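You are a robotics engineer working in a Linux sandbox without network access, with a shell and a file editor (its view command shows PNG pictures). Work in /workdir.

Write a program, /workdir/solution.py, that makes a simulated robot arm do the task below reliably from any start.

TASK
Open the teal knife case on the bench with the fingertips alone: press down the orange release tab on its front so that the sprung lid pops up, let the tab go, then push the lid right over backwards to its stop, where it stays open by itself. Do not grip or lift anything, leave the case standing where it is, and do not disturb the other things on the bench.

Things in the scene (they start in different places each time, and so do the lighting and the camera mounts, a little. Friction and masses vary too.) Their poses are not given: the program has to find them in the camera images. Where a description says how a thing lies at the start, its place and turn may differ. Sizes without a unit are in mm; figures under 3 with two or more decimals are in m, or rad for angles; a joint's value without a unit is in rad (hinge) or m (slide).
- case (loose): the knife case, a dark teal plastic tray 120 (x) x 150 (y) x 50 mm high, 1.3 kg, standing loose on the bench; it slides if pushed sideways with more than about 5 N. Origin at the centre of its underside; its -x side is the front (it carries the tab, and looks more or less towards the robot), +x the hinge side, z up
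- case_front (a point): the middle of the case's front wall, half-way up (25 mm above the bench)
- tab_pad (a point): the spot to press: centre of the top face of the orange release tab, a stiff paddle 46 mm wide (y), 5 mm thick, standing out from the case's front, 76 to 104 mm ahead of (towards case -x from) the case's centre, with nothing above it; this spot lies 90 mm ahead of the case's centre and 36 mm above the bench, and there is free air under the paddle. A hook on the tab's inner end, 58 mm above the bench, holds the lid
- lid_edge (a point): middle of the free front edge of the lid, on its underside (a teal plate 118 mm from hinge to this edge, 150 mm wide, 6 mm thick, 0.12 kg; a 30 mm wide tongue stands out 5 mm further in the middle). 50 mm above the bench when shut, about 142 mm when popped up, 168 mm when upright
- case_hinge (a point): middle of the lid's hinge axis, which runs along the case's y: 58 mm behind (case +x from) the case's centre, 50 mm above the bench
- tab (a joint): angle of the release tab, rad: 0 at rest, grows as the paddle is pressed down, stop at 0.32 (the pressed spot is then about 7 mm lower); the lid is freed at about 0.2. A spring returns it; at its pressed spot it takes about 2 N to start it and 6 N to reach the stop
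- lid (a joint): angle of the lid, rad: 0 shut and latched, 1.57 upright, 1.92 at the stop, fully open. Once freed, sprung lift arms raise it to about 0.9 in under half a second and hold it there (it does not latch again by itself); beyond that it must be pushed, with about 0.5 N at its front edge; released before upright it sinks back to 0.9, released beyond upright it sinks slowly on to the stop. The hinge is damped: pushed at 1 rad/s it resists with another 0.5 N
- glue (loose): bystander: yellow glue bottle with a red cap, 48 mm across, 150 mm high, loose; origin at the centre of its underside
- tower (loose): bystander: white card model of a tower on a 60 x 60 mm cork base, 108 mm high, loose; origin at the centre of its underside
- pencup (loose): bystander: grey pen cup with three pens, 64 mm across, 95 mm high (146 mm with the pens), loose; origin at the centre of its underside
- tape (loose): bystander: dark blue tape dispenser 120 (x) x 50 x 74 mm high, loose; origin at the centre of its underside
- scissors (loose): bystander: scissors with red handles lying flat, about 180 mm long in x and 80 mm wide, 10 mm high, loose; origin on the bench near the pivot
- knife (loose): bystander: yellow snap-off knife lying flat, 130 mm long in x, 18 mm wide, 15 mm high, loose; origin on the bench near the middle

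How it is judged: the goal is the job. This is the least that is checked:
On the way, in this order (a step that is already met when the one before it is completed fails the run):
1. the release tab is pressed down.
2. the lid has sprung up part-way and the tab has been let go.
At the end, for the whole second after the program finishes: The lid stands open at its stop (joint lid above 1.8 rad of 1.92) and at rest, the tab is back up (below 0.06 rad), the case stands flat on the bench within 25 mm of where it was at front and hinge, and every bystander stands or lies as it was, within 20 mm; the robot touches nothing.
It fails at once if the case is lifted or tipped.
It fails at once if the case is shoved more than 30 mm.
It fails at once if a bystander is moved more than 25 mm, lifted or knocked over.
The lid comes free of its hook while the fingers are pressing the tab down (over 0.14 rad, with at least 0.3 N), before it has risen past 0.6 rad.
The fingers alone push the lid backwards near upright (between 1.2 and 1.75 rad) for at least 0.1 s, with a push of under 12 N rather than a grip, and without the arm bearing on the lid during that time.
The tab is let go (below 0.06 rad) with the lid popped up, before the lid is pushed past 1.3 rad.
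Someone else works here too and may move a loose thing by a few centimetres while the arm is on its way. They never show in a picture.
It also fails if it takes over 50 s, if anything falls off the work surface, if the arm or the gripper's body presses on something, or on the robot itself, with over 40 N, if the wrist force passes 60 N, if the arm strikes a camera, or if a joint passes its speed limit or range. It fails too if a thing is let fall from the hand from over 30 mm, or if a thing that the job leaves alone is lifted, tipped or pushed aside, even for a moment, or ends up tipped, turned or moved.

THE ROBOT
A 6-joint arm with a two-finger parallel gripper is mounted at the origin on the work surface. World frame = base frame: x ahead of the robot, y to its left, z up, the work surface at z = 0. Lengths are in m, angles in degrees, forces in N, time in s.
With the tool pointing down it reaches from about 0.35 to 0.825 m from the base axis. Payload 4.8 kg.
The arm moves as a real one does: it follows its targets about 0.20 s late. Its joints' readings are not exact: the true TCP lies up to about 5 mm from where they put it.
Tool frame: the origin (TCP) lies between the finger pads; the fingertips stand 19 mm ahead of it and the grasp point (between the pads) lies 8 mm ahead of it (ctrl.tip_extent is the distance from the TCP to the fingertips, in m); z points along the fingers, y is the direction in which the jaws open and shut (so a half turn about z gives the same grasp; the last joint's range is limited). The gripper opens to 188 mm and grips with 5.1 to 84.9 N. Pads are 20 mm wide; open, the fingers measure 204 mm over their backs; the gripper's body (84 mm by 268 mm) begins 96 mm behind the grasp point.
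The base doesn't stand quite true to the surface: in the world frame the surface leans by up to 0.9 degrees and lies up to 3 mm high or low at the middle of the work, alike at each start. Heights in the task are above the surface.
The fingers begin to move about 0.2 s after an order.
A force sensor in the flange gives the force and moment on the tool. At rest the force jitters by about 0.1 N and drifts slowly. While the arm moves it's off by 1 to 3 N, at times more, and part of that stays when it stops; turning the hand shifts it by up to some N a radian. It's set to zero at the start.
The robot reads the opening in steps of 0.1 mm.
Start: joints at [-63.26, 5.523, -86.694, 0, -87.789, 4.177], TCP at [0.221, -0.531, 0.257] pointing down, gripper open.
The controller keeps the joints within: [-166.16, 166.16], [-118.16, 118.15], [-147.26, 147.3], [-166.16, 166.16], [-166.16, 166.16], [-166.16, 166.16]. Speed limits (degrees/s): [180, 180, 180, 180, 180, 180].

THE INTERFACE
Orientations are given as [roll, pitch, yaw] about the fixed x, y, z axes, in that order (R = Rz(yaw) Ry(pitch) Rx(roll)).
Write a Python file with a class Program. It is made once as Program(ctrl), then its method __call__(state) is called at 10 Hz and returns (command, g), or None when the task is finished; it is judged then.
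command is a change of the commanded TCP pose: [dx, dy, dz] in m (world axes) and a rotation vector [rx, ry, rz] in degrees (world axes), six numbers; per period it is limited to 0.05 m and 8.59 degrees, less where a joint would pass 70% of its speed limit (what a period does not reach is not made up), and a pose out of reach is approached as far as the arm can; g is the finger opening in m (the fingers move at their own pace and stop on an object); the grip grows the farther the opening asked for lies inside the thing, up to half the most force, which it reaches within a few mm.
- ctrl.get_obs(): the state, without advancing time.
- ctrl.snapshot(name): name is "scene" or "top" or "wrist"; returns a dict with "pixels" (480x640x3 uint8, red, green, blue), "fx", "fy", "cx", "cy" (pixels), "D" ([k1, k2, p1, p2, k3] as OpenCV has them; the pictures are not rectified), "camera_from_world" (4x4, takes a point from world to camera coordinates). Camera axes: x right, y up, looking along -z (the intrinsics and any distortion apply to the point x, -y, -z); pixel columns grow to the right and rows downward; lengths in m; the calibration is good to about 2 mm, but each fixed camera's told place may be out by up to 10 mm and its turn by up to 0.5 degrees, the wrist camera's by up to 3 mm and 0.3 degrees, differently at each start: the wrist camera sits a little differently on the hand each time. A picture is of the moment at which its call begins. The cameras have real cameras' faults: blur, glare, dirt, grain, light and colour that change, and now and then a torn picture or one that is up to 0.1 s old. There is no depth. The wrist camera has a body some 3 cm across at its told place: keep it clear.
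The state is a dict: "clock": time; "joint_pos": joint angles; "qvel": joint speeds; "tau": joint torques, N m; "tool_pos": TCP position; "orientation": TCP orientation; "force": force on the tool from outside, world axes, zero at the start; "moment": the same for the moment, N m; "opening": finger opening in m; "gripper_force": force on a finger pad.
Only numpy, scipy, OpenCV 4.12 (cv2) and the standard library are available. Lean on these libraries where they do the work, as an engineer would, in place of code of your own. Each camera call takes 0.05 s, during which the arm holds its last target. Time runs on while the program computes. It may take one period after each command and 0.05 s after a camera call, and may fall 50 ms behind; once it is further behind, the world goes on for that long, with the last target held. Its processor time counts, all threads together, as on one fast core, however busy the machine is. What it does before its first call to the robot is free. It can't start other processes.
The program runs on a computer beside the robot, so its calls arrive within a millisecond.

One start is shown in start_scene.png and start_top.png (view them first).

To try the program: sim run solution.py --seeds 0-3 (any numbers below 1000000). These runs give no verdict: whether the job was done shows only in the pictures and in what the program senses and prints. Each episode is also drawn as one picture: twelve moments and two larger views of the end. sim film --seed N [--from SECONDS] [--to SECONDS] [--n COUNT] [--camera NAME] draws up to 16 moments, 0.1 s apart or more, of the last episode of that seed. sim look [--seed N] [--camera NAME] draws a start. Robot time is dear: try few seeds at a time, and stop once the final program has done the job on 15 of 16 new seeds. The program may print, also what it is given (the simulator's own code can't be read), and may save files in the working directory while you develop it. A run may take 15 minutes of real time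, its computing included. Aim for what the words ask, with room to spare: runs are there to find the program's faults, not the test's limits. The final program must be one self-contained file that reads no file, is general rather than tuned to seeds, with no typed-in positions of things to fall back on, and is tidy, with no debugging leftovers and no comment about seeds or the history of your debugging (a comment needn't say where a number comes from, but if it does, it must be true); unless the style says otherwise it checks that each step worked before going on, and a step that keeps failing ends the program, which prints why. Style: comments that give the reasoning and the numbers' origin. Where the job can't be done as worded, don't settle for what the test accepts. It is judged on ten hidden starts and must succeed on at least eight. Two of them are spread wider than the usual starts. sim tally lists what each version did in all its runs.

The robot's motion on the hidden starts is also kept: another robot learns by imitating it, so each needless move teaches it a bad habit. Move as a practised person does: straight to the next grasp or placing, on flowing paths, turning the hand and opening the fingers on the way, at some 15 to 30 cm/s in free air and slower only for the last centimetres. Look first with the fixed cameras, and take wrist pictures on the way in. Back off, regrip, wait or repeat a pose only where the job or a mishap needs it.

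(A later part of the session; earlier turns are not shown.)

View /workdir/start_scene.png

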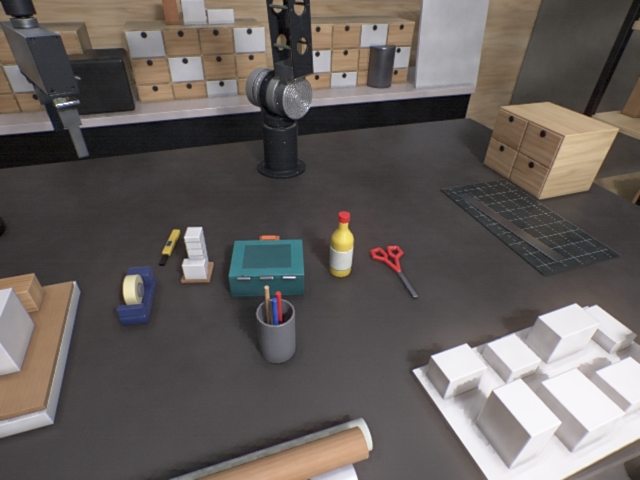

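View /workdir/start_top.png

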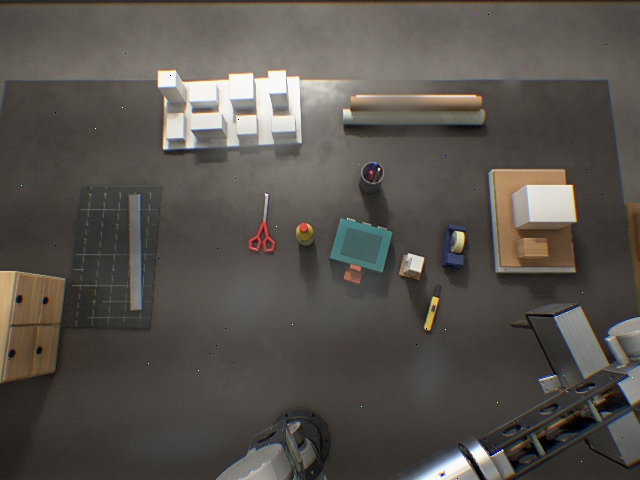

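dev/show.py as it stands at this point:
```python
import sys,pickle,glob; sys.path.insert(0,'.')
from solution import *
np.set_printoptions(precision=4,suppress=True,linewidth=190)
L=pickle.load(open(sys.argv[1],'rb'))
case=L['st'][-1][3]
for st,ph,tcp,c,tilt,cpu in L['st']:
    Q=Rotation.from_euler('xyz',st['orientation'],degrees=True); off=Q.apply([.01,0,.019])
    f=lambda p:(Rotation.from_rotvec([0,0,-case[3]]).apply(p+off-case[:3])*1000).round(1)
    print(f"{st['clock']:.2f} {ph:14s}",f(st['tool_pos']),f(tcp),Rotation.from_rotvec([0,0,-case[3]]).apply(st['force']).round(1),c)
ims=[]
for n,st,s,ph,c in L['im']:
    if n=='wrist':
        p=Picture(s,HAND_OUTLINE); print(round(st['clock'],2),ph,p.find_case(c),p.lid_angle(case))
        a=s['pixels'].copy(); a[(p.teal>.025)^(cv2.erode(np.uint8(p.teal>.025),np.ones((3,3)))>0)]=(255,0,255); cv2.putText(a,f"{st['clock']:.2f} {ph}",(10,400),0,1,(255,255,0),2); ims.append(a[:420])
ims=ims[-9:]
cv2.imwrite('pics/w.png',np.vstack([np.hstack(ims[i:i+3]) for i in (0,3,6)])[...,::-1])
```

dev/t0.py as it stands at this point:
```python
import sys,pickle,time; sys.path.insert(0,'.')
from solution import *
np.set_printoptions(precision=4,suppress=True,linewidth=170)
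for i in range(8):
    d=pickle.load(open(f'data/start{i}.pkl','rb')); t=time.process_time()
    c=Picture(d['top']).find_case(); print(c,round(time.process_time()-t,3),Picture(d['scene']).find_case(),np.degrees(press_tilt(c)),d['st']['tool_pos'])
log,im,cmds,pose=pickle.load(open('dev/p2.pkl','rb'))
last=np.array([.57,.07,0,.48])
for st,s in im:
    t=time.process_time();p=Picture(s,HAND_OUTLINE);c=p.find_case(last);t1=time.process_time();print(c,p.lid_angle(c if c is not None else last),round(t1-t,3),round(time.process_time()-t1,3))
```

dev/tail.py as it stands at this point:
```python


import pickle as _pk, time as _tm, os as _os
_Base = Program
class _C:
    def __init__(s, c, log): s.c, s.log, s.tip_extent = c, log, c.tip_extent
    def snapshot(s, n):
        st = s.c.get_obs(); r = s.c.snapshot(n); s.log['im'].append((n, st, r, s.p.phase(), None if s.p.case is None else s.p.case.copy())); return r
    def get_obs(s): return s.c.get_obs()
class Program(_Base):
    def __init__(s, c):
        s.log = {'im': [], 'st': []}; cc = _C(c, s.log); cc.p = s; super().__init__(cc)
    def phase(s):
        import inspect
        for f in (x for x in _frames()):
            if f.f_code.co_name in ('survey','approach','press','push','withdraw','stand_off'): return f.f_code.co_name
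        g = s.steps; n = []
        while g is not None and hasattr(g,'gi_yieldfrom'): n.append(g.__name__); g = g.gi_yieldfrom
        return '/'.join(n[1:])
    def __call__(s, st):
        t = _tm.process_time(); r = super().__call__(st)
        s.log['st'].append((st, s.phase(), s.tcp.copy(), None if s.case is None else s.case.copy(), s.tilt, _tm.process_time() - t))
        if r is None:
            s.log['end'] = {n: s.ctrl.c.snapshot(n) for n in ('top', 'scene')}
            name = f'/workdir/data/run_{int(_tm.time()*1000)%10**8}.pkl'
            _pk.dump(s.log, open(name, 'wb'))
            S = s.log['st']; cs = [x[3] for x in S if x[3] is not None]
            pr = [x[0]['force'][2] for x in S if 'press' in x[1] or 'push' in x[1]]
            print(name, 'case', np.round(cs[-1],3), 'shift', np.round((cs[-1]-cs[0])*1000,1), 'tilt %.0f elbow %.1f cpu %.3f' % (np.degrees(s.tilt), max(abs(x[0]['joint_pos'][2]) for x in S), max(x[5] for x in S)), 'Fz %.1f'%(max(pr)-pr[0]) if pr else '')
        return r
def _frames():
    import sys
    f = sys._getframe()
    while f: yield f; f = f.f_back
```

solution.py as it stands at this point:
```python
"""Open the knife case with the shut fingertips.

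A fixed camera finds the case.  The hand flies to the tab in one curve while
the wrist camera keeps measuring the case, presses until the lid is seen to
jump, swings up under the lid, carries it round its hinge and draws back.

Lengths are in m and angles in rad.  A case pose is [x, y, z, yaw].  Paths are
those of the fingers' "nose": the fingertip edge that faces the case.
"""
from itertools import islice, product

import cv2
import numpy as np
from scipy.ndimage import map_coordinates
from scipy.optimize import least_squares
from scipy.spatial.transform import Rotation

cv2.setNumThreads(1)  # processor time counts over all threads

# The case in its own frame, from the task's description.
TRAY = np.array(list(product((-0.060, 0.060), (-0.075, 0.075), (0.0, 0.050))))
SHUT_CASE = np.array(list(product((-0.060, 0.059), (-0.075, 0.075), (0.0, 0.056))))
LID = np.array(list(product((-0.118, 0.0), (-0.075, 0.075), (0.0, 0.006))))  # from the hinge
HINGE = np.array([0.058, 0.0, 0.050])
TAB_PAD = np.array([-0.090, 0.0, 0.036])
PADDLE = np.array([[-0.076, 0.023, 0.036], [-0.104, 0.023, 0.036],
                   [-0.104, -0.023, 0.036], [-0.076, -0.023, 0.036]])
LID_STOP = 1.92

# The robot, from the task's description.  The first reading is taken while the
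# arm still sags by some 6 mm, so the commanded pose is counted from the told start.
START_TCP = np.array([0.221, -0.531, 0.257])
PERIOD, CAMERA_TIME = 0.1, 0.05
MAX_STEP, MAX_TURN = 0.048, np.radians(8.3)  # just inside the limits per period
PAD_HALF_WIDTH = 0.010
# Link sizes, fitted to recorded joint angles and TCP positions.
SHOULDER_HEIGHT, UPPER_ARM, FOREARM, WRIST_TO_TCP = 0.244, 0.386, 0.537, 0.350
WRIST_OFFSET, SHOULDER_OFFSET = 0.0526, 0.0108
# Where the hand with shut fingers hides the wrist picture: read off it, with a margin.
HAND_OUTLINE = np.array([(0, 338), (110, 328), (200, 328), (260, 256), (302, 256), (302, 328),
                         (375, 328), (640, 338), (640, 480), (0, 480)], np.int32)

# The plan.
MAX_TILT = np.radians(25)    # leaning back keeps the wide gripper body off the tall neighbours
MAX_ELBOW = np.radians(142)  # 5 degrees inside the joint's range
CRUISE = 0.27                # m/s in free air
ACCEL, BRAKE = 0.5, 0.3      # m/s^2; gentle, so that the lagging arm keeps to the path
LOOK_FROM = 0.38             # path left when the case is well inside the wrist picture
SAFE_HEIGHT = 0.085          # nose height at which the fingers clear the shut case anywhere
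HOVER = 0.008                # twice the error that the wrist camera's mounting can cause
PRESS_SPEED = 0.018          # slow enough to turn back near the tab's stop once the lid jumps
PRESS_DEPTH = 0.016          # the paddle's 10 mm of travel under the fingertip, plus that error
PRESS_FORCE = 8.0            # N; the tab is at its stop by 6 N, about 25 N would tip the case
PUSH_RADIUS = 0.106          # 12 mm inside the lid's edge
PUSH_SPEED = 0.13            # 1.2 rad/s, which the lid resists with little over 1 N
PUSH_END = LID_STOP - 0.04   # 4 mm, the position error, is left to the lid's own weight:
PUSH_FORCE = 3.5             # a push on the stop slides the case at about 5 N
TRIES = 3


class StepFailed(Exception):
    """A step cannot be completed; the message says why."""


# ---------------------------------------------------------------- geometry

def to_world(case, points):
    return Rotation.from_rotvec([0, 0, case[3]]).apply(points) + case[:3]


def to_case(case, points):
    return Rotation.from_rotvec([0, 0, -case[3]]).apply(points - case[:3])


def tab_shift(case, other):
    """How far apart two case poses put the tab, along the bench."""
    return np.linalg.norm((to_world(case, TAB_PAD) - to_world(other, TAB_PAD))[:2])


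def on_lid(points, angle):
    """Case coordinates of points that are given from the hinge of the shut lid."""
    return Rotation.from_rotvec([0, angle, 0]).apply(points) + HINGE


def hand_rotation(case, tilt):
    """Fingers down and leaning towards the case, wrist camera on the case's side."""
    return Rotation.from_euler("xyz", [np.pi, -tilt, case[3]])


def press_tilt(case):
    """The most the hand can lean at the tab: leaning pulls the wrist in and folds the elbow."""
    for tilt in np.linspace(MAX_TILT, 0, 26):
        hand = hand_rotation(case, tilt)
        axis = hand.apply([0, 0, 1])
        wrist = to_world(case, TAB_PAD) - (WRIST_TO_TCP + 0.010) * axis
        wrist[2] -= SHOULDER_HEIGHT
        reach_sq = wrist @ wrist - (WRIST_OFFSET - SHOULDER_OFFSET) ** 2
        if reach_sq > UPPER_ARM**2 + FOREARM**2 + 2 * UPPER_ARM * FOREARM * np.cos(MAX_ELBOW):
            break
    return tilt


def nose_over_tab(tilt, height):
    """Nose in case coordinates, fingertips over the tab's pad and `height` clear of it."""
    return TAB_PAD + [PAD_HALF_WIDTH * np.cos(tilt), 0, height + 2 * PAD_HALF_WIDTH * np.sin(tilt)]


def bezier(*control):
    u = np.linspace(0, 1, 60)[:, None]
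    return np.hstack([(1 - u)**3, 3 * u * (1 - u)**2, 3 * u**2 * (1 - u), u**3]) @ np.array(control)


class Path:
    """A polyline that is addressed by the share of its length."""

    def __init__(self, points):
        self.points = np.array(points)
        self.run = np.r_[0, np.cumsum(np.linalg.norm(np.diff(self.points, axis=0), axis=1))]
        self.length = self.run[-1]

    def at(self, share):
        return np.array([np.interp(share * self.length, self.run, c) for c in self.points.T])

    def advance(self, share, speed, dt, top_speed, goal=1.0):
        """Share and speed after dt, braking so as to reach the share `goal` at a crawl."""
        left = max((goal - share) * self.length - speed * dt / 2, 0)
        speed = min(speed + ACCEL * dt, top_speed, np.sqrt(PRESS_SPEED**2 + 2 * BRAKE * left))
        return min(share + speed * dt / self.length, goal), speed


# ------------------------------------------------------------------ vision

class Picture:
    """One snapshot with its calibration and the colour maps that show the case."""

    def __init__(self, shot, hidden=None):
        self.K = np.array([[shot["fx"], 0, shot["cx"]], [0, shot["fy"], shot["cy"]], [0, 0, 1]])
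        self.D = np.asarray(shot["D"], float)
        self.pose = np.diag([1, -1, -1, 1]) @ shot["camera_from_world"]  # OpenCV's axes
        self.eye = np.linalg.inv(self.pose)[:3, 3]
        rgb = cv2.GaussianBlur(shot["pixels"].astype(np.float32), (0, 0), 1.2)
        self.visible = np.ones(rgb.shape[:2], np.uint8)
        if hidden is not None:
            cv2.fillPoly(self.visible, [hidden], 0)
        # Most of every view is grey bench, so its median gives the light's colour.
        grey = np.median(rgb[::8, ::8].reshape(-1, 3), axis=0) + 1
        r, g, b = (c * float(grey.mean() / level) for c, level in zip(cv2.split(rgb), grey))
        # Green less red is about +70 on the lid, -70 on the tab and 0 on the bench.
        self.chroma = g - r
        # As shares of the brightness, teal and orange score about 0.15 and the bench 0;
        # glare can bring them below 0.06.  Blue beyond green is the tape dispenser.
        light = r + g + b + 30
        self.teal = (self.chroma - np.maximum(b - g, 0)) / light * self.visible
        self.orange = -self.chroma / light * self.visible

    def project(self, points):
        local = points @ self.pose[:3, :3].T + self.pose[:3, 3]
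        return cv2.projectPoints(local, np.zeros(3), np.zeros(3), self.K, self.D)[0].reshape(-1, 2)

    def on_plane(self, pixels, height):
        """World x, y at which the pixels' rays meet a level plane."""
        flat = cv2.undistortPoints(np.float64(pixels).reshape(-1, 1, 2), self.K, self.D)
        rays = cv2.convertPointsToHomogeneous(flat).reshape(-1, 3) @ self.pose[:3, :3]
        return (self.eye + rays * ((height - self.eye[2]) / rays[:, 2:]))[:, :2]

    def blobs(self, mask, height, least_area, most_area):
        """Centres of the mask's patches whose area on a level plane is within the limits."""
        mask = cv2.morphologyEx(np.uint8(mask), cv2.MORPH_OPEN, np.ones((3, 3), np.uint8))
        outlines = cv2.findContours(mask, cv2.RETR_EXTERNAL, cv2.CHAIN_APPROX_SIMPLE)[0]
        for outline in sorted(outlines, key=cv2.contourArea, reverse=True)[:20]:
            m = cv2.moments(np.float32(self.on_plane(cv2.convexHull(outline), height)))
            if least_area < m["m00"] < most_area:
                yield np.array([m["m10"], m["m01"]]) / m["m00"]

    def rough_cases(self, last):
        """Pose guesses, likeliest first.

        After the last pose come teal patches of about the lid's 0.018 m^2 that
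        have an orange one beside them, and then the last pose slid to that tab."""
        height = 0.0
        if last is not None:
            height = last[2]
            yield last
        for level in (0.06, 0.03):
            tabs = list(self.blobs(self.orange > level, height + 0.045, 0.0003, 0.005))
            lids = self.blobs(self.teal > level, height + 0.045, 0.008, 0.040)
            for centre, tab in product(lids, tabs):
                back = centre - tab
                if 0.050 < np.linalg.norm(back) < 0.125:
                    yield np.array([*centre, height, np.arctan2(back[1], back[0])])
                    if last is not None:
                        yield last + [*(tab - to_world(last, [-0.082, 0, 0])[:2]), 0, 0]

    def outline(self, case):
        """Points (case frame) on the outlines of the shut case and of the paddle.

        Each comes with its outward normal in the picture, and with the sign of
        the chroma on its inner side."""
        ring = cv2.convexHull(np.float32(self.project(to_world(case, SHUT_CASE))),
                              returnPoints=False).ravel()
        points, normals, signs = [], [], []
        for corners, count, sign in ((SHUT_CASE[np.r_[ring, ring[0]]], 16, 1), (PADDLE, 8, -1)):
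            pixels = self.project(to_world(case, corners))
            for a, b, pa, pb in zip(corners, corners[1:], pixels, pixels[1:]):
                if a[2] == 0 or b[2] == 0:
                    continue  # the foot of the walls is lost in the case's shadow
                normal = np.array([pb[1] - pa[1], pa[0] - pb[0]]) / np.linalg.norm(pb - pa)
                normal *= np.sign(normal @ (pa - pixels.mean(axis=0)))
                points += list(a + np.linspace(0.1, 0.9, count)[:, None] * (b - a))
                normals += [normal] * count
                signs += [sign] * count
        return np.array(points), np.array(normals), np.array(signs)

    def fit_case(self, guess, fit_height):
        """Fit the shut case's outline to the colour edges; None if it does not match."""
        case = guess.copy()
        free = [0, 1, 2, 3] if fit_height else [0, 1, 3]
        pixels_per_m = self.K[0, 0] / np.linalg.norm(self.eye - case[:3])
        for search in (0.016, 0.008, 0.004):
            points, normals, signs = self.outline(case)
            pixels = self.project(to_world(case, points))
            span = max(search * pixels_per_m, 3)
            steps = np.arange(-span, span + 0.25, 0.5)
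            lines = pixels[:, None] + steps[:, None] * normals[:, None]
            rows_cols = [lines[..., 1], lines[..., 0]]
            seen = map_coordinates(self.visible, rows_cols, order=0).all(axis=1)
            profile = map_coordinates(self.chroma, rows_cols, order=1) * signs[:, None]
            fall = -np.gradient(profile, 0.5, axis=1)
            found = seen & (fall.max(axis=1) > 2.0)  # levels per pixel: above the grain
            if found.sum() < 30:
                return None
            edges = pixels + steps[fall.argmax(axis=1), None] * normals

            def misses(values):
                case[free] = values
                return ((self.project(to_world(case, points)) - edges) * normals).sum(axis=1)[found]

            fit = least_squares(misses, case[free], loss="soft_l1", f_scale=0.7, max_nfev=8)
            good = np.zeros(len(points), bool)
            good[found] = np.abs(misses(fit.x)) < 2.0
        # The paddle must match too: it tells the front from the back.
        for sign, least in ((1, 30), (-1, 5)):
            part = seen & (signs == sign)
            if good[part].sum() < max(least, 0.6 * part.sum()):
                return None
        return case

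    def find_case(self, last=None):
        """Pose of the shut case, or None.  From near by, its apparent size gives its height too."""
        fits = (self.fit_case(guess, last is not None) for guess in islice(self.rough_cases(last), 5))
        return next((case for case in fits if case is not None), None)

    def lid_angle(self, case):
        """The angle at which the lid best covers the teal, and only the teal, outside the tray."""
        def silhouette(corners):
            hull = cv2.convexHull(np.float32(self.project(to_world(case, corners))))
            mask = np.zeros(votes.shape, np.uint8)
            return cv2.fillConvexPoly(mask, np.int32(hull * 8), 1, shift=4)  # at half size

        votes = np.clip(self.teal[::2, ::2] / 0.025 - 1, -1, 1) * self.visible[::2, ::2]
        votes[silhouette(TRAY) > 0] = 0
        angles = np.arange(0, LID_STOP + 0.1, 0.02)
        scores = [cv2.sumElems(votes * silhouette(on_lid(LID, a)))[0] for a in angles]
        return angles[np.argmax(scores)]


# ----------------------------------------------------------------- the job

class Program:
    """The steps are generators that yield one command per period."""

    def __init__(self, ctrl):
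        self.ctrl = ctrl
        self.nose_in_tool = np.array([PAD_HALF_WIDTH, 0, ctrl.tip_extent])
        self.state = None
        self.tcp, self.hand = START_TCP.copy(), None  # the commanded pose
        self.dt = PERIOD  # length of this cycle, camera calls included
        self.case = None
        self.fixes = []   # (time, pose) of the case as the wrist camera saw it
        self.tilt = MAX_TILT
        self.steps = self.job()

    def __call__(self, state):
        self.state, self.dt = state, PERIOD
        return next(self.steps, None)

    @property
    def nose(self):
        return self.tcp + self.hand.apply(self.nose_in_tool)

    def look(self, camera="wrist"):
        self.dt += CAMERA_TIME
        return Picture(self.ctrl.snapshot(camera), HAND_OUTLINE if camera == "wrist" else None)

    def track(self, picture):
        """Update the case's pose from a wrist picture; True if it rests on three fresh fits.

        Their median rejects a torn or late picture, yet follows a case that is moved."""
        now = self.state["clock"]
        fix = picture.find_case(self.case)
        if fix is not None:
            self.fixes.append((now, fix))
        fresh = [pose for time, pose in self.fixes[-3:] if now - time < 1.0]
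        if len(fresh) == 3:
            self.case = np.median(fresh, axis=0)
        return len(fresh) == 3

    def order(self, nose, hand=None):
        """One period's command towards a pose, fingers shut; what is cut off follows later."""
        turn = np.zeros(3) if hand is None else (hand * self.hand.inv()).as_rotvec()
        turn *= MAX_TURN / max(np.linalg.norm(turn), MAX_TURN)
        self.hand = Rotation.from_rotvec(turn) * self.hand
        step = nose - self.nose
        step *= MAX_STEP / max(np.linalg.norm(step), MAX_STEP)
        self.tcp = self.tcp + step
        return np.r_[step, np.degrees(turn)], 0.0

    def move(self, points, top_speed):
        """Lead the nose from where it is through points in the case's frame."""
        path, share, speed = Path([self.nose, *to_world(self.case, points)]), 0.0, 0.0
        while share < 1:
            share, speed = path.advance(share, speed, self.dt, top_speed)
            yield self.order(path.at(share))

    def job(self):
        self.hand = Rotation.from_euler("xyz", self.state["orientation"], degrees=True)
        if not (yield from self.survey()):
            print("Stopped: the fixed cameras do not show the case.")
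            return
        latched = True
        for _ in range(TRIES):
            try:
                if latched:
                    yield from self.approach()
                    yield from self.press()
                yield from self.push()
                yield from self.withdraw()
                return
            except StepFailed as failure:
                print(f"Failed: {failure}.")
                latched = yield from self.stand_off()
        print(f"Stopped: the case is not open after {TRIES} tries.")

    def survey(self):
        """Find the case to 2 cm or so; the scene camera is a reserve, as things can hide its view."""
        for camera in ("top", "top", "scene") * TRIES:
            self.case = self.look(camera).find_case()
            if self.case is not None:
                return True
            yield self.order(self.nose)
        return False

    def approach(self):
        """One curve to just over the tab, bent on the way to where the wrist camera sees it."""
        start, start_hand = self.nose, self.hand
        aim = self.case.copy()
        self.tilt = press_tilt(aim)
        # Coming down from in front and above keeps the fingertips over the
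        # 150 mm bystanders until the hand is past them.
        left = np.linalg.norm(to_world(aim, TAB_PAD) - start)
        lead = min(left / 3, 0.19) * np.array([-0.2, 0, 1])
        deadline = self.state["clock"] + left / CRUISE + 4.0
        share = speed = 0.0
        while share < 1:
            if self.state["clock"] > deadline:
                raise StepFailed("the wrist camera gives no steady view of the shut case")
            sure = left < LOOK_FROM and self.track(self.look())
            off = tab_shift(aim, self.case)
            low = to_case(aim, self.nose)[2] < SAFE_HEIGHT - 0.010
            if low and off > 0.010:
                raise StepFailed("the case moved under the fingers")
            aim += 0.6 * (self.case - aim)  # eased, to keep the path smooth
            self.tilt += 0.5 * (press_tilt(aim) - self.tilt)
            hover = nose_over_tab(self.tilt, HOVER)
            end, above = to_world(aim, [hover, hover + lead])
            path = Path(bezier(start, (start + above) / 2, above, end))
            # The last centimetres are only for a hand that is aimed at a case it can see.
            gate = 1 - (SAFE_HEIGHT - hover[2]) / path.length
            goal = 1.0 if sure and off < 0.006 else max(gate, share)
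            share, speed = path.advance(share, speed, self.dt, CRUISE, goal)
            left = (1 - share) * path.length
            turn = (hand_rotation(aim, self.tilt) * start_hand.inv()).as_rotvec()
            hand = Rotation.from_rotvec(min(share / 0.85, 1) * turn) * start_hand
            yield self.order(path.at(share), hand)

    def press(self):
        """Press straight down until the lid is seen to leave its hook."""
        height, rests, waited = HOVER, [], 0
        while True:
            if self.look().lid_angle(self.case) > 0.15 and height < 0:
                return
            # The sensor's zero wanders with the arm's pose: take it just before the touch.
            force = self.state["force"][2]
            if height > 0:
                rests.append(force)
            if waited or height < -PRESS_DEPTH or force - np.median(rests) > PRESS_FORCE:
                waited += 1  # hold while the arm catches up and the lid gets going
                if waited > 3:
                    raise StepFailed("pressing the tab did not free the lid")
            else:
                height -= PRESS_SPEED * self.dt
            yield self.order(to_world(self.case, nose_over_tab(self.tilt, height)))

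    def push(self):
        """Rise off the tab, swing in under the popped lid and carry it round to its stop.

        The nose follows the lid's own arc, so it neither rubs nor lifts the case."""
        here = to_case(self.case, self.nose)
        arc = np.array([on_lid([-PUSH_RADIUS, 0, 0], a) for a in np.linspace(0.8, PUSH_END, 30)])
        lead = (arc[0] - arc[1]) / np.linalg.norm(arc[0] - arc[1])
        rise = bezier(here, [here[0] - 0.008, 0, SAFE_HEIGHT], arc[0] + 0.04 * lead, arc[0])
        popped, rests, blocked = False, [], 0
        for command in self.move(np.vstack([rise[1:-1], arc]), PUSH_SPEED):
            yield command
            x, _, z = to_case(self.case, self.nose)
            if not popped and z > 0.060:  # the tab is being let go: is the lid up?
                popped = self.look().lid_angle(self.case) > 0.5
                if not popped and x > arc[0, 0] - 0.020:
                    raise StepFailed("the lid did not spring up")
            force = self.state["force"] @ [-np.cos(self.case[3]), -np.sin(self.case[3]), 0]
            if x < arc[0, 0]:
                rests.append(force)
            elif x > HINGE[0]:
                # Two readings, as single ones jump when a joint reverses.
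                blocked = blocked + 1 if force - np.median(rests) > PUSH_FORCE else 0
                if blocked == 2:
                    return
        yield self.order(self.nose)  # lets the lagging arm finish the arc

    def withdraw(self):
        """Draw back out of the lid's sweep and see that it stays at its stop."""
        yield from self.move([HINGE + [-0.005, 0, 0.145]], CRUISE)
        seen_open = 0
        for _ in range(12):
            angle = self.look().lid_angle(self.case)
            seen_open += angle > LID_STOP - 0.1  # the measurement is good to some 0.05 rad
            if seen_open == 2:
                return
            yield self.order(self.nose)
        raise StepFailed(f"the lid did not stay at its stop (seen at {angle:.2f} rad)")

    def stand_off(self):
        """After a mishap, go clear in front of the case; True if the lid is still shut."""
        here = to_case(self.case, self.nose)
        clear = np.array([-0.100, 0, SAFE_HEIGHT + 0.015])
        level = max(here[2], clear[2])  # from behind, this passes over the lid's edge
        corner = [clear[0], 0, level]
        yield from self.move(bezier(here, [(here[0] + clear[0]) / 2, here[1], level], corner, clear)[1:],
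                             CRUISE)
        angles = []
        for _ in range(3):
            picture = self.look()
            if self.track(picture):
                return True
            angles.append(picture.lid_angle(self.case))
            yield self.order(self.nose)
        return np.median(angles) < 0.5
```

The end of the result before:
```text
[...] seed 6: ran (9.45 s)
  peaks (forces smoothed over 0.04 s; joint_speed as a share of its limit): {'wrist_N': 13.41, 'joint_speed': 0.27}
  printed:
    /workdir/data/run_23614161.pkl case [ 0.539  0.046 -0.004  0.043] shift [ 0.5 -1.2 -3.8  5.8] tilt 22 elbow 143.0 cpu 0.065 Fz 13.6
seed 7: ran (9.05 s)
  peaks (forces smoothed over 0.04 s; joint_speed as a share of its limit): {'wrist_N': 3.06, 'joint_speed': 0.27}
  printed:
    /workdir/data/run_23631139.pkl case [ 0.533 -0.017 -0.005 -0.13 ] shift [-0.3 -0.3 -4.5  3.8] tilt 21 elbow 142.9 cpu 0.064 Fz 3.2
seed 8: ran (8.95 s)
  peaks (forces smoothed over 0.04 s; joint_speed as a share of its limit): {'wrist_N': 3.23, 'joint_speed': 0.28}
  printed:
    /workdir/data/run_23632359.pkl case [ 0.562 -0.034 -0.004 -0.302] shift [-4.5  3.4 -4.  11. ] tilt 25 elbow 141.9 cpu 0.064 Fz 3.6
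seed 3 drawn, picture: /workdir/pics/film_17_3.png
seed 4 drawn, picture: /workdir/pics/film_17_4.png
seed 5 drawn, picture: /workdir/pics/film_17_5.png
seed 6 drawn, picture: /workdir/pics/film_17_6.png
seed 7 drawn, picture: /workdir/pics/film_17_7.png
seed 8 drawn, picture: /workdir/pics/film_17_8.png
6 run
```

```bash
cd /workdir; sed -i 's/{int(_tm.time()\*1000)%10\*\*8}/{int(_tm.time())%10**5}_{_os.urandom(2).hex()}/' dev/tail.py; python3 dev/show.py data/run_23614161.pkl | sed -n '22,200p'
```

View /workdir/pics/w.png

```text
2.50 approach       [-132.4  -60.8  178. ] [-99.8 -13.3 115.3] [-2.4  2.5 -0.9] [ 0.5375  0.0469 -0.0053  0.0416]
2.65 approach       [-118.9  -36.2  157.1] [-91.5  -4.5  90.9] [-4.1 -1.7 -0.7] [ 0.5379  0.0465 -0.005   0.0413]
2.80 approach       [-107.   -17.3  128.9] [-86.2  -1.1  72.2] [-2.5 -1.3 -3.5] [ 0.5381  0.046  -0.0043  0.0404]
2.95 approach       [-98.4  -5.8 102.7] [-83.2  -0.1  59.8] [-4.1 -0.  -3.2] [ 0.5382  0.046  -0.004   0.0404]
3.10 approach       [-92.2  -0.2  81.7] [-81.6  -0.1  53.9] [-3.2  0.6 -2. ] [ 0.5385  0.0461 -0.0038  0.0422]
3.25 approach       [-87.6   1.7  66.9] [-80.8   0.   51.5] [-3.4  0.1 -2.2] [ 0.5388  0.0463 -0.0038  0.0433]
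3.40 press          [-84.1   2.2  58.2] [-80.7   0.   48.9] [-3.3  0.2 -2. ] [ 0.5388  0.0463 -0.0038  0.0433]
3.55 press          [-82.2   2.   53.7] [-80.6   0.   46.2] [-2.9 -0.6 -2.2] [ 0.5388  0.0463 -0.0038  0.0433]
3.70 press          [-81.5   1.   50.6] [-80.6  -0.   43.5] [-3.3  0.1 -2.1] [ 0.5388  0.0463 -0.0038  0.0433]
3.85 press          [-81.2   0.4  47.8] [-80.6  -0.   40.8] [-3.2 -0.1 -2.4] [ 0.5388  0.0463 -0.0038  0.0433]
4.00 press          [-81.1   0.   45. ] [-80.6  -0.   38.1] [-3.1  0.  -1.8] [ 0.5388  0.0463 -0.0038  0.0433]
4.15 press          [-80.9  -0.   42.6] [-80.6  -0.   35.4] [-3.7 -0.1 -0.1] [ 0.5388  0.0463 -0.0038  0.0433]
4.30 press          [-81.   -0.   39.8] [-80.6  -0.   32.7] [-4.4  0.1  0.6] [ 0.5388  0.0463 -0.0038  0.0433]
4.45 press          [-80.9  -0.   37.2] [-80.6  -0.   30. ] [-4.2 -0.1  0.7] [ 0.5388  0.0463 -0.0038  0.0433]
4.60 press          [-80.6  -0.   34.7] [-80.6  -0.   27.3] [-4.3 -1.   1.9] [ 0.5388  0.0463 -0.0038  0.0433]
4.75 push           [-80.1  -0.1  32.6] [-81.5  -0.   38.5] [-6.8 -0.8  7.1] [ 0.5388  0.0463 -0.0038  0.0433]
4.90 push           [-78.4   0.1  32.5] [-80.8  -0.   51.1] [-7.2 -0.1 11.6] [ 0.5388  0.0463 -0.0038  0.0433]
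5.00 push           [-79.    0.   33.2] [-77.8  -0.   63.7] [-0.3  0.9  1. ] [ 0.5388  0.0463 -0.0038  0.0433]
5.10 push           [-83.8  -1.5  37.6] [-68.7  -0.1  80.6] [-3.  -0.9 -2.1] [ 0.5388  0.0463 -0.0038  0.0433]
5.25 push           [-81.1  -0.8  54.3] [-60.   -0.1  90.3] [-3.6 -0.  -2.8] [ 0.5388  0.0463 -0.0038  0.0433]
5.35 push           [-75.8  -0.4  67.5] [-50.2  -0.1  98.9] [-3.5 -0.4 -3.6] [ 0.5388  0.0463 -0.0038  0.0433]
5.45 push           [-66.4  -0.   82.4] [-39.9  -0.  106.9] [-2.6 -0.3 -1.5] [ 0.5388  0.0463 -0.0038  0.0433]
5.55 push           [-58.   -0.   92.6] [-29.5  -0.  114.8] [-3.  -0.7 -0.9] [ 0.5388  0.0463 -0.0038  0.0433]
5.65 push           [-48.5  -0.1 101.5] [-19.4  -0.  122.9] [-3.1  0.2 -1.9] [ 0.5388  0.0463 -0.0038  0.0433]
5.75 push           [-38.6  -0.1 109.7] [ -9.7  -0.  131.6] [-4.   0.2 -1.9] [ 0.5388  0.0463 -0.0038  0.0433]
5.85 push           [-28.5  -0.1 117.8] [  0.8  -0.  139.3] [-3.4 -0.4 -2.6] [ 0.5388  0.0463 -0.0038  0.0433]
5.95 push           [-18.6  -0.1 126.1] [ 12.1  -0.  145.6] [-2.9  0.5 -2.2] [ 0.5388  0.0463 -0.0038  0.0433]
6.05 push           [ -8.4  -0.1 134.2] [ 24.1  -0.  150.6] [-2.5 -0.2 -1.9] [ 0.5388  0.0463 -0.0038  0.0433]
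6.15 push           [  1.9  -0.1 141.2] [ 36.7  -0.  153.9] [-4.7  0.2 -1.7] [ 0.5388  0.0463 -0.0038  0.0433]
6.25 push           [ 13.4  -0.1 147.5] [ 49.5  -0.  155.8] [-4.4  0.3 -0.5] [ 0.5388  0.0463 -0.0038  0.0433]
6.35 push           [ 25.4  -0.2 152.2] [ 62.5  -0.  156.1] [-4.6  0.3 -1.2] [ 0.5388  0.0463 -0.0038  0.0433]
6.45 push           [ 37.8  -0.2 155.4] [ 74.1  -0.  154.9] [-4.2 -0.3 -1.7] [ 0.5388  0.0463 -0.0038  0.0433]
6.55 push           [ 49.6  -0.4 156.7] [ 82.2  -0.1 153.3] [-3.8 -0.4 -1.1] [ 0.5388  0.0463 -0.0038  0.0433]
6.65 push           [ 61.5  -0.5 156.7] [ 87.4  -0.1 151.9] [-4.  -0.3 -2. ] [ 0.5388  0.0463 -0.0038  0.0433]
6.75 push           [ 72.1  -0.5 155.8] [ 89.6  -0.1 151.3] [-3.   0.4 -2. ] [ 0.5388  0.0463 -0.0038  0.0433]
6.85 push           [ 80.2  -0.6 154.2] [ 90.3  -0.1 151.1] [-2.8  0.2 -1.6] [ 0.5388  0.0463 -0.0038  0.0433]
6.95 push           [ 85.2  -1.  152.7] [ 90.3  -0.1 151.1] [-2.8  0.1 -1.6] [ 0.5388  0.0463 -0.0038  0.0433]
7.05 withdraw/move  [ 87.9  -1.6 151.9] [ 87.1  -0.1 154.9] [-3.5  0.2 -1.9] [ 0.5388  0.0463 -0.0038  0.0433]
7.15 withdraw/move  [ 89.   -2.1 151.7] [ 80.7  -0.1 162.5] [-3.  -0.2 -2.2] [ 0.5388  0.0463 -0.0038  0.0433]
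7.25 withdraw/move  [ 88.9  -2.5 151.9] [ 71.   -0.1 174. ] [-1.9  0.2 -3.4] [ 0.5388  0.0463 -0.0038  0.0433]
7.35 withdraw/move  [ 86.6  -3.7 158.4] [ 63.8  -0.1 182.5] [-2.4 -0.  -2.3] [ 0.5388  0.0463 -0.0038  0.0433]
7.45 withdraw/move  [ 80.1  -3.1 168.1] [ 58.5  -0.1 188.9] [-2.9  0.  -2. ] [ 0.5388  0.0463 -0.0038  0.0433]
7.55 withdraw/move  [ 71.8  -1.9 177. ] [ 55.1  -0.1 192.9] [-3.1 -0.4 -2.4] [ 0.5388  0.0463 -0.0038  0.0433]
7.65 withdraw/move  [ 64.6  -0.9 184.4] [ 53.6  -0.1 194.6] [-2.8  0.1 -2.3] [ 0.5388  0.0463 -0.0038  0.0433]
7.75 withdraw/move  [ 59.2  -0.3 189.8] [ 53.1  -0.  195.1] [-2.7 -0.4 -2.1] [ 0.5388  0.0463 -0.0038  0.0433]
7.85 withdraw       [ 55.8   0.  193.1] [ 53.1  -0.  195.1] [-3.   0.1 -1.8] [ 0.5388  0.0463 -0.0038  0.0433]
8.00                [ 53.5   0.2 195. ] [ 53.1  -0.  195.1] [-2.6 -0.4 -2.1] [ 0.5388  0.0463 -0.0038  0.0433]
1.45 approach None 0.0
1.6 approach None 0.04
1.75 approach None 0.04
1.9 approach None 0.02
2.05 approach None 0.02
2.2 approach [ 0.5372  0.0478 -0.006   0.0437] 0.02
2.35 approach [ 0.5375  0.0469 -0.0053  0.0413] 0.0
2.5 approach [ 0.5379  0.0465 -0.005   0.0416] 0.0
2.65 approach [ 0.5381  0.046  -0.0043  0.0394] 0.0
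2.8 approach [ 0.5382  0.046  -0.004   0.0404] 0.06
2.95 approach [ 0.5385  0.0461 -0.0038  0.0422] 0.0
3.1 approach [ 0.5388  0.0463 -0.0038  0.0437] 0.02
3.25 approach [ 0.5388  0.0465 -0.0037  0.0433] 0.02
3.4 press [ 0.5389  0.0465 -0.0035  0.0438] 0.02
3.55 press [ 0.5387  0.0465 -0.0035  0.0444] 0.0
3.7 press [ 0.5389  0.0465 -0.0035  0.0425] 0.0
3.85 press [ 0.5389  0.0466 -0.0036  0.0422] 0.0
4.0 press [ 0.5386  0.0466 -0.0034  0.0444] 0.0
4.15 press [ 0.5387  0.0467 -0.0034  0.0449] 0.0
4.3 press [ 0.5385  0.0467 -0.0031  0.0452] 0.0
4.45 press [ 0.5372  0.0467 -0.0015  0.0477] 0.02
4.6 press None 0.0
4.75 press None 0.56
5.1 push [ 0.5521  0.0472 -0.0092  0.0396] 0.88
7.85 withdraw None 1.96
8.0 withdraw None 1.96
```

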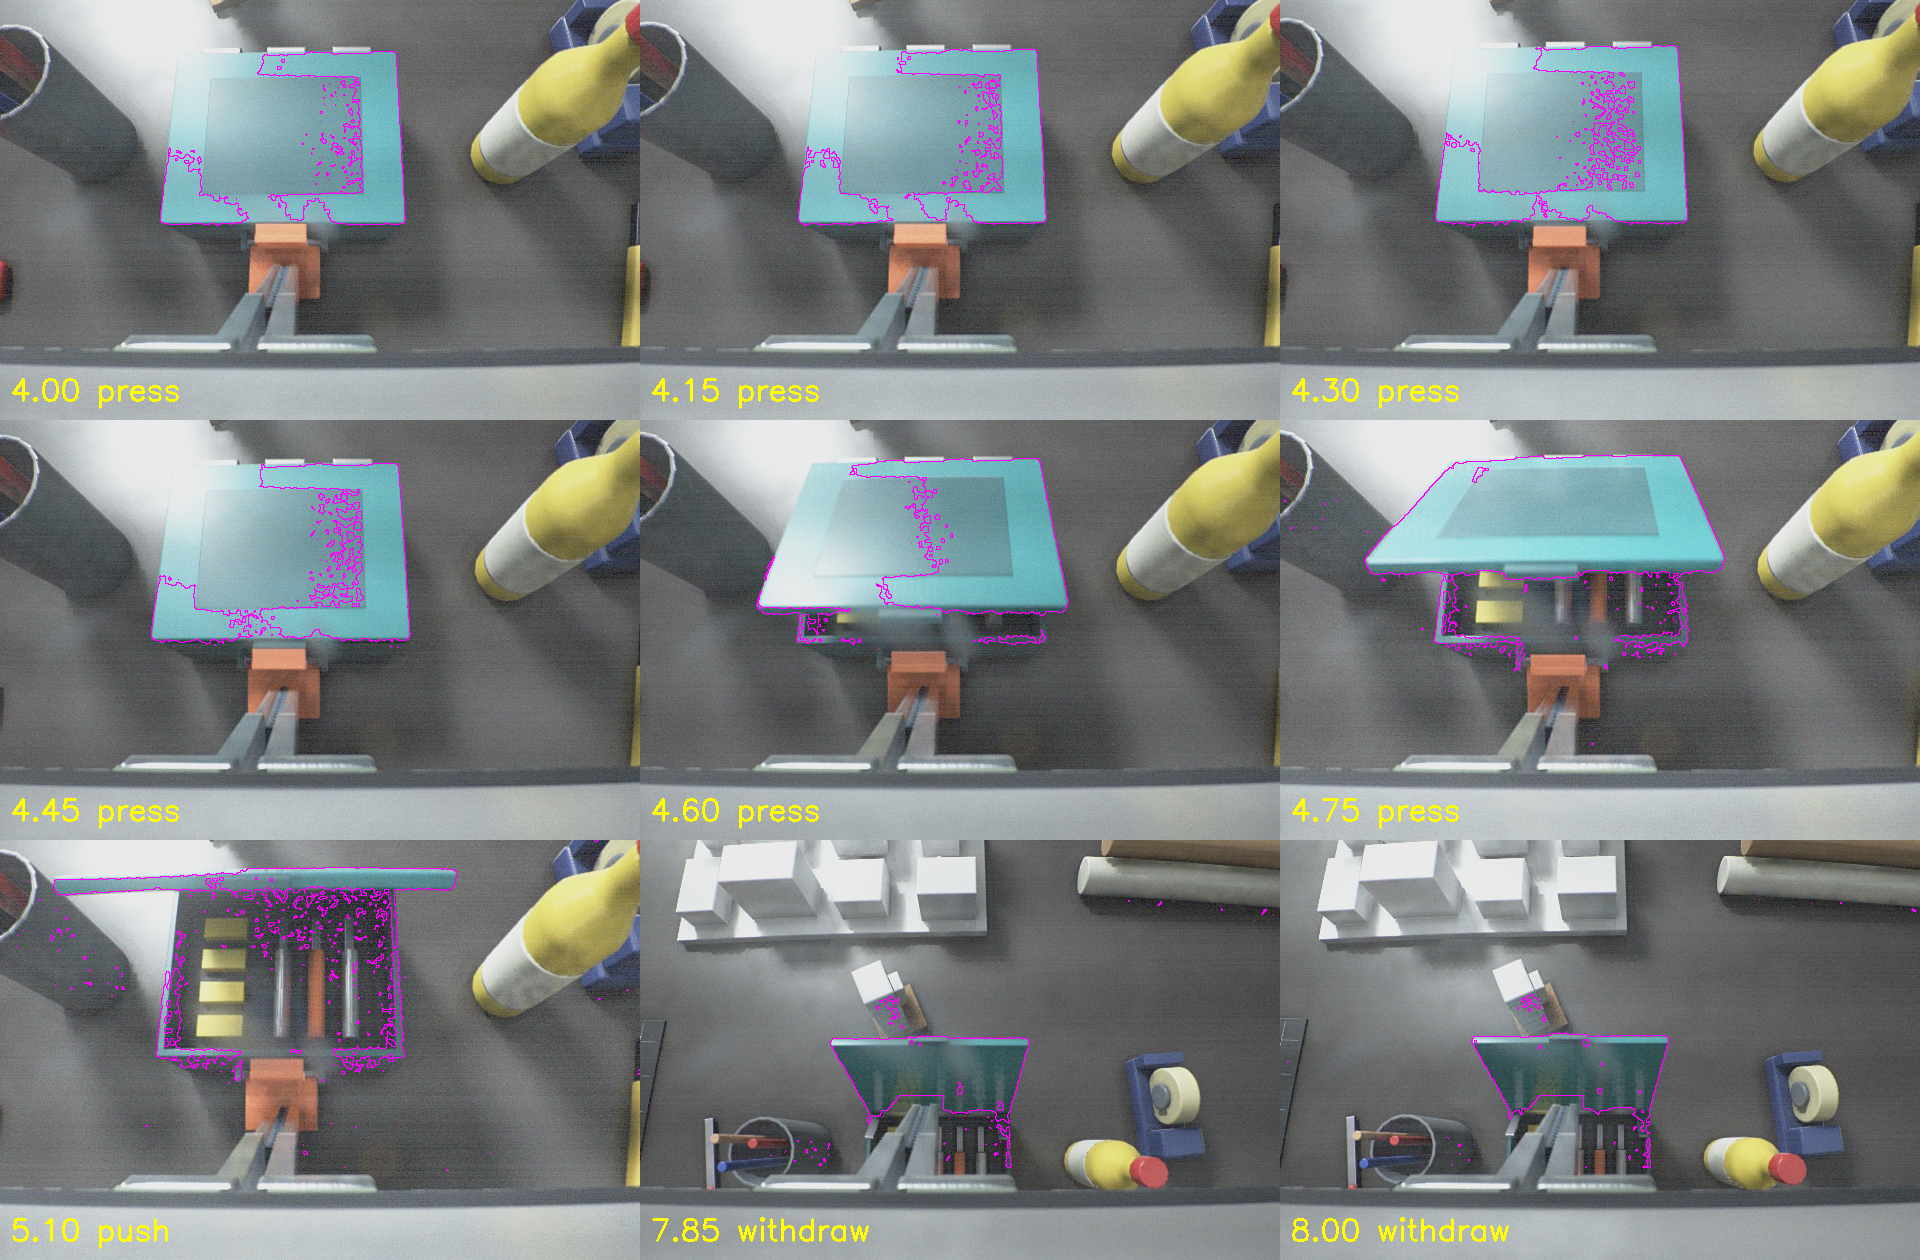

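```bash
cd /workdir; python3 - <<'E'
s=open('solution.py').read()
def rep(a,b):
    global s
    assert s.count(a)==1,a
    s=s.replace(a,b)
rep('''glare can bring them below 0.06.  Blue beyond green is the tape dispenser.''','''glare can bring them below 0.06.  Much more blue than green is the tape dispenser.''')
rep("self.teal = (self.chroma - np.maximum(b - g, 0)) / light * self.visible","self.teal = np.minimum(self.chroma, 2 * self.chroma - (b - g)) / light * self.visible")
rep('''        self.orange = -self.chroma / light * self.visible
''','''        self.orange = -self.chroma / light * self.visible
        self.glare = r > 170  # teal has little red unless it is washed out
''')
rep('''        votes[silhouette(TRAY) > 0] = 0
''','''        votes[self.glare[::2, ::2] & (votes < 0)] *= 0.2  # glare says little against the lid
        votes[silhouette(TRAY) > 0] = 0
''')
rep("votes = np.clip(self.teal[::2, ::2] / 0.025 - 1","votes = np.clip(self.teal[::2, ::2] / 0.035 - 1")
rep('''                return None
        return case
''','''                return None
        # An open tray has the same outline, but is dark just inside it.
        border = self.project(to_world(case, LID_BORDER))
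        teal = np.median(map_coordinates(self.chroma, border.T[::-1], order=0))
        return case if teal > 15 else None
''')
rep('''LID_STOP = 1.92''','''LID_BORDER = np.array(list(product(np.linspace(-0.045, 0.045, 7), (-0.063, 0.063), (0.056,))))
LID_STOP = 1.92''')
rep("PRESS_SPEED = 0.018 ","PRESS_SPEED = 0.014 ")
rep("np.sqrt(PRESS_SPEED**2 + 2 * BRAKE * left)","np.sqrt(CRAWL**2 + 2 * BRAKE * left)")
rep("CRUISE = 0.27                # m/s in free air","CRUISE, CRAWL = 0.27, 0.025  # m/s in free air, and over the last millimetres")
rep("height -= PRESS_SPEED * self.dt","height -= (CRAWL if height > 0 else PRESS_SPEED) * self.dt")
open('solution.py','w').write(s)
E
cat > dev/ev.py <<'E'
import sys,pickle,glob,time; sys.path.insert(0,'.')
from solution import *
bad=[];last=[]
for f in sys.argv[1:]:
    L=pickle.load(open(f,'rb')); case=L['st'][-1][3]; row={}; cpu=0
    for n,st,s,ph,c in L['im']:
        if n!='wrist': continue
        t=time.process_time();p=Picture(s,HAND_OUTLINE); fx=p.find_case(c); cpu=max(cpu,time.process_time()-t)
        if ph=='approach':
            row.setdefault(ph,[]).append('--' if fx is None else '%.0f'%(1000*tab_shift(fx,case)))
            if fx is None: bad.append(s['pixels'])
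        else: row.setdefault(ph,[]).append('%.2f'%p.lid_angle(case)+('' if fx is None else '*'))
    print(f,'cpu %.3f'%cpu); [print('   ',k,' '.join(v)) for k,v in row.items()]
bad=bad[::max(1,len(bad)//12)][:12]; bad+=[np.zeros((480,640,3),np.uint8)]*(12-len(bad))
cv2.imwrite('pics/w.png',cv2.resize(np.vstack([np.hstack(bad[i:i+4]) for i in (0,4,8)])[...,::-1],None,fx=.75,fy=.75,interpolation=cv2.INTER_AREA))
E
python3 dev/ev.py data/run_*; python3 dev/t0.py | head -10
```

View /workdir/pics/w.png

```text
data/run_23426343.pkl cpu 0.048
    approach 3 3 2 1 1 0 0 1 0 0 0 0
    press 0.00* 0.00* 0.00* 0.00* 0.00* 0.00* 0.02* 0.36
    withdraw 1.94
data/run_23426721.pkl cpu 0.071
    approach -- 5 4 3 2 1 1 1 1 0 0 0 0
    press 0.02* 0.02* 0.02* 0.02* 0.02* 0.04* 0.02* 0.34
    withdraw 1.94
data/run_23612387.pkl cpu 0.066
    approach -- -- 3 3 2 1 1 0 0 0 0 0 0
    press 0.02* 0.02* 0.02* 0.02* 0.02* 0.02* 0.02* 0.16*
    push 0.68
    withdraw 1.94 1.94
[ 0.5655  0.032   0.     -0.0022] 0.028 [ 0.5717  0.0331  0.     -0.0182] 25.0 [ 0.2199 -0.5302  0.2512]
[ 0.5272 -0.0603  0.     -0.0528] 0.021 [ 0.503  -0.0562  0.     -0.0432] 21.0 [ 0.2199 -0.5302  0.2512]
[ 0.5271 -0.0468  0.     -0.2113] 0.025 [ 0.5182 -0.0454  0.     -0.2146] 21.0 [ 0.2199 -0.5302  0.2512]
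[0.5709 0.0708 0.     0.4729] 0.023 None 25.0 [ 0.2199 -0.5302  0.2512]
[ 0.5765 -0.0641  0.     -0.2612] 0.017 [ 0.571  -0.0617  0.     -0.2553] 25.0 [ 0.2199 -0.5302  0.2512]
[0.5382 0.0474 0.     0.0357] 0.019 [0.5435 0.0498 0.     0.0224] 22.0 [ 0.2199 -0.5302  0.2512]
[ 0.5754  0.0714  0.     -0.4266] 0.017 [ 0.5783  0.0685  0.     -0.4122] 25.0 [ 0.2199 -0.5302  0.2512]
[ 0.5331 -0.017   0.     -0.133 ] 0.017 [ 0.5281 -0.0095  0.     -0.158 ] 21.0 [ 0.2199 -0.5302  0.2512]
[ 0.5745  0.0555 -0.0079  0.4837] 0.04 0.02 0.009
[ 0.574   0.0551 -0.0072  0.4884] 0.04 0.017 0.01
Traceback (most recent call last):
  File "/workdir/dev/ev.py", line 5, in <module>
    L=pickle.load(open(f,'rb')); case=L['st'][-1][3]; row={}; cpu=0
_pickle.UnpicklingError: invalid load key, '\x03'.
```

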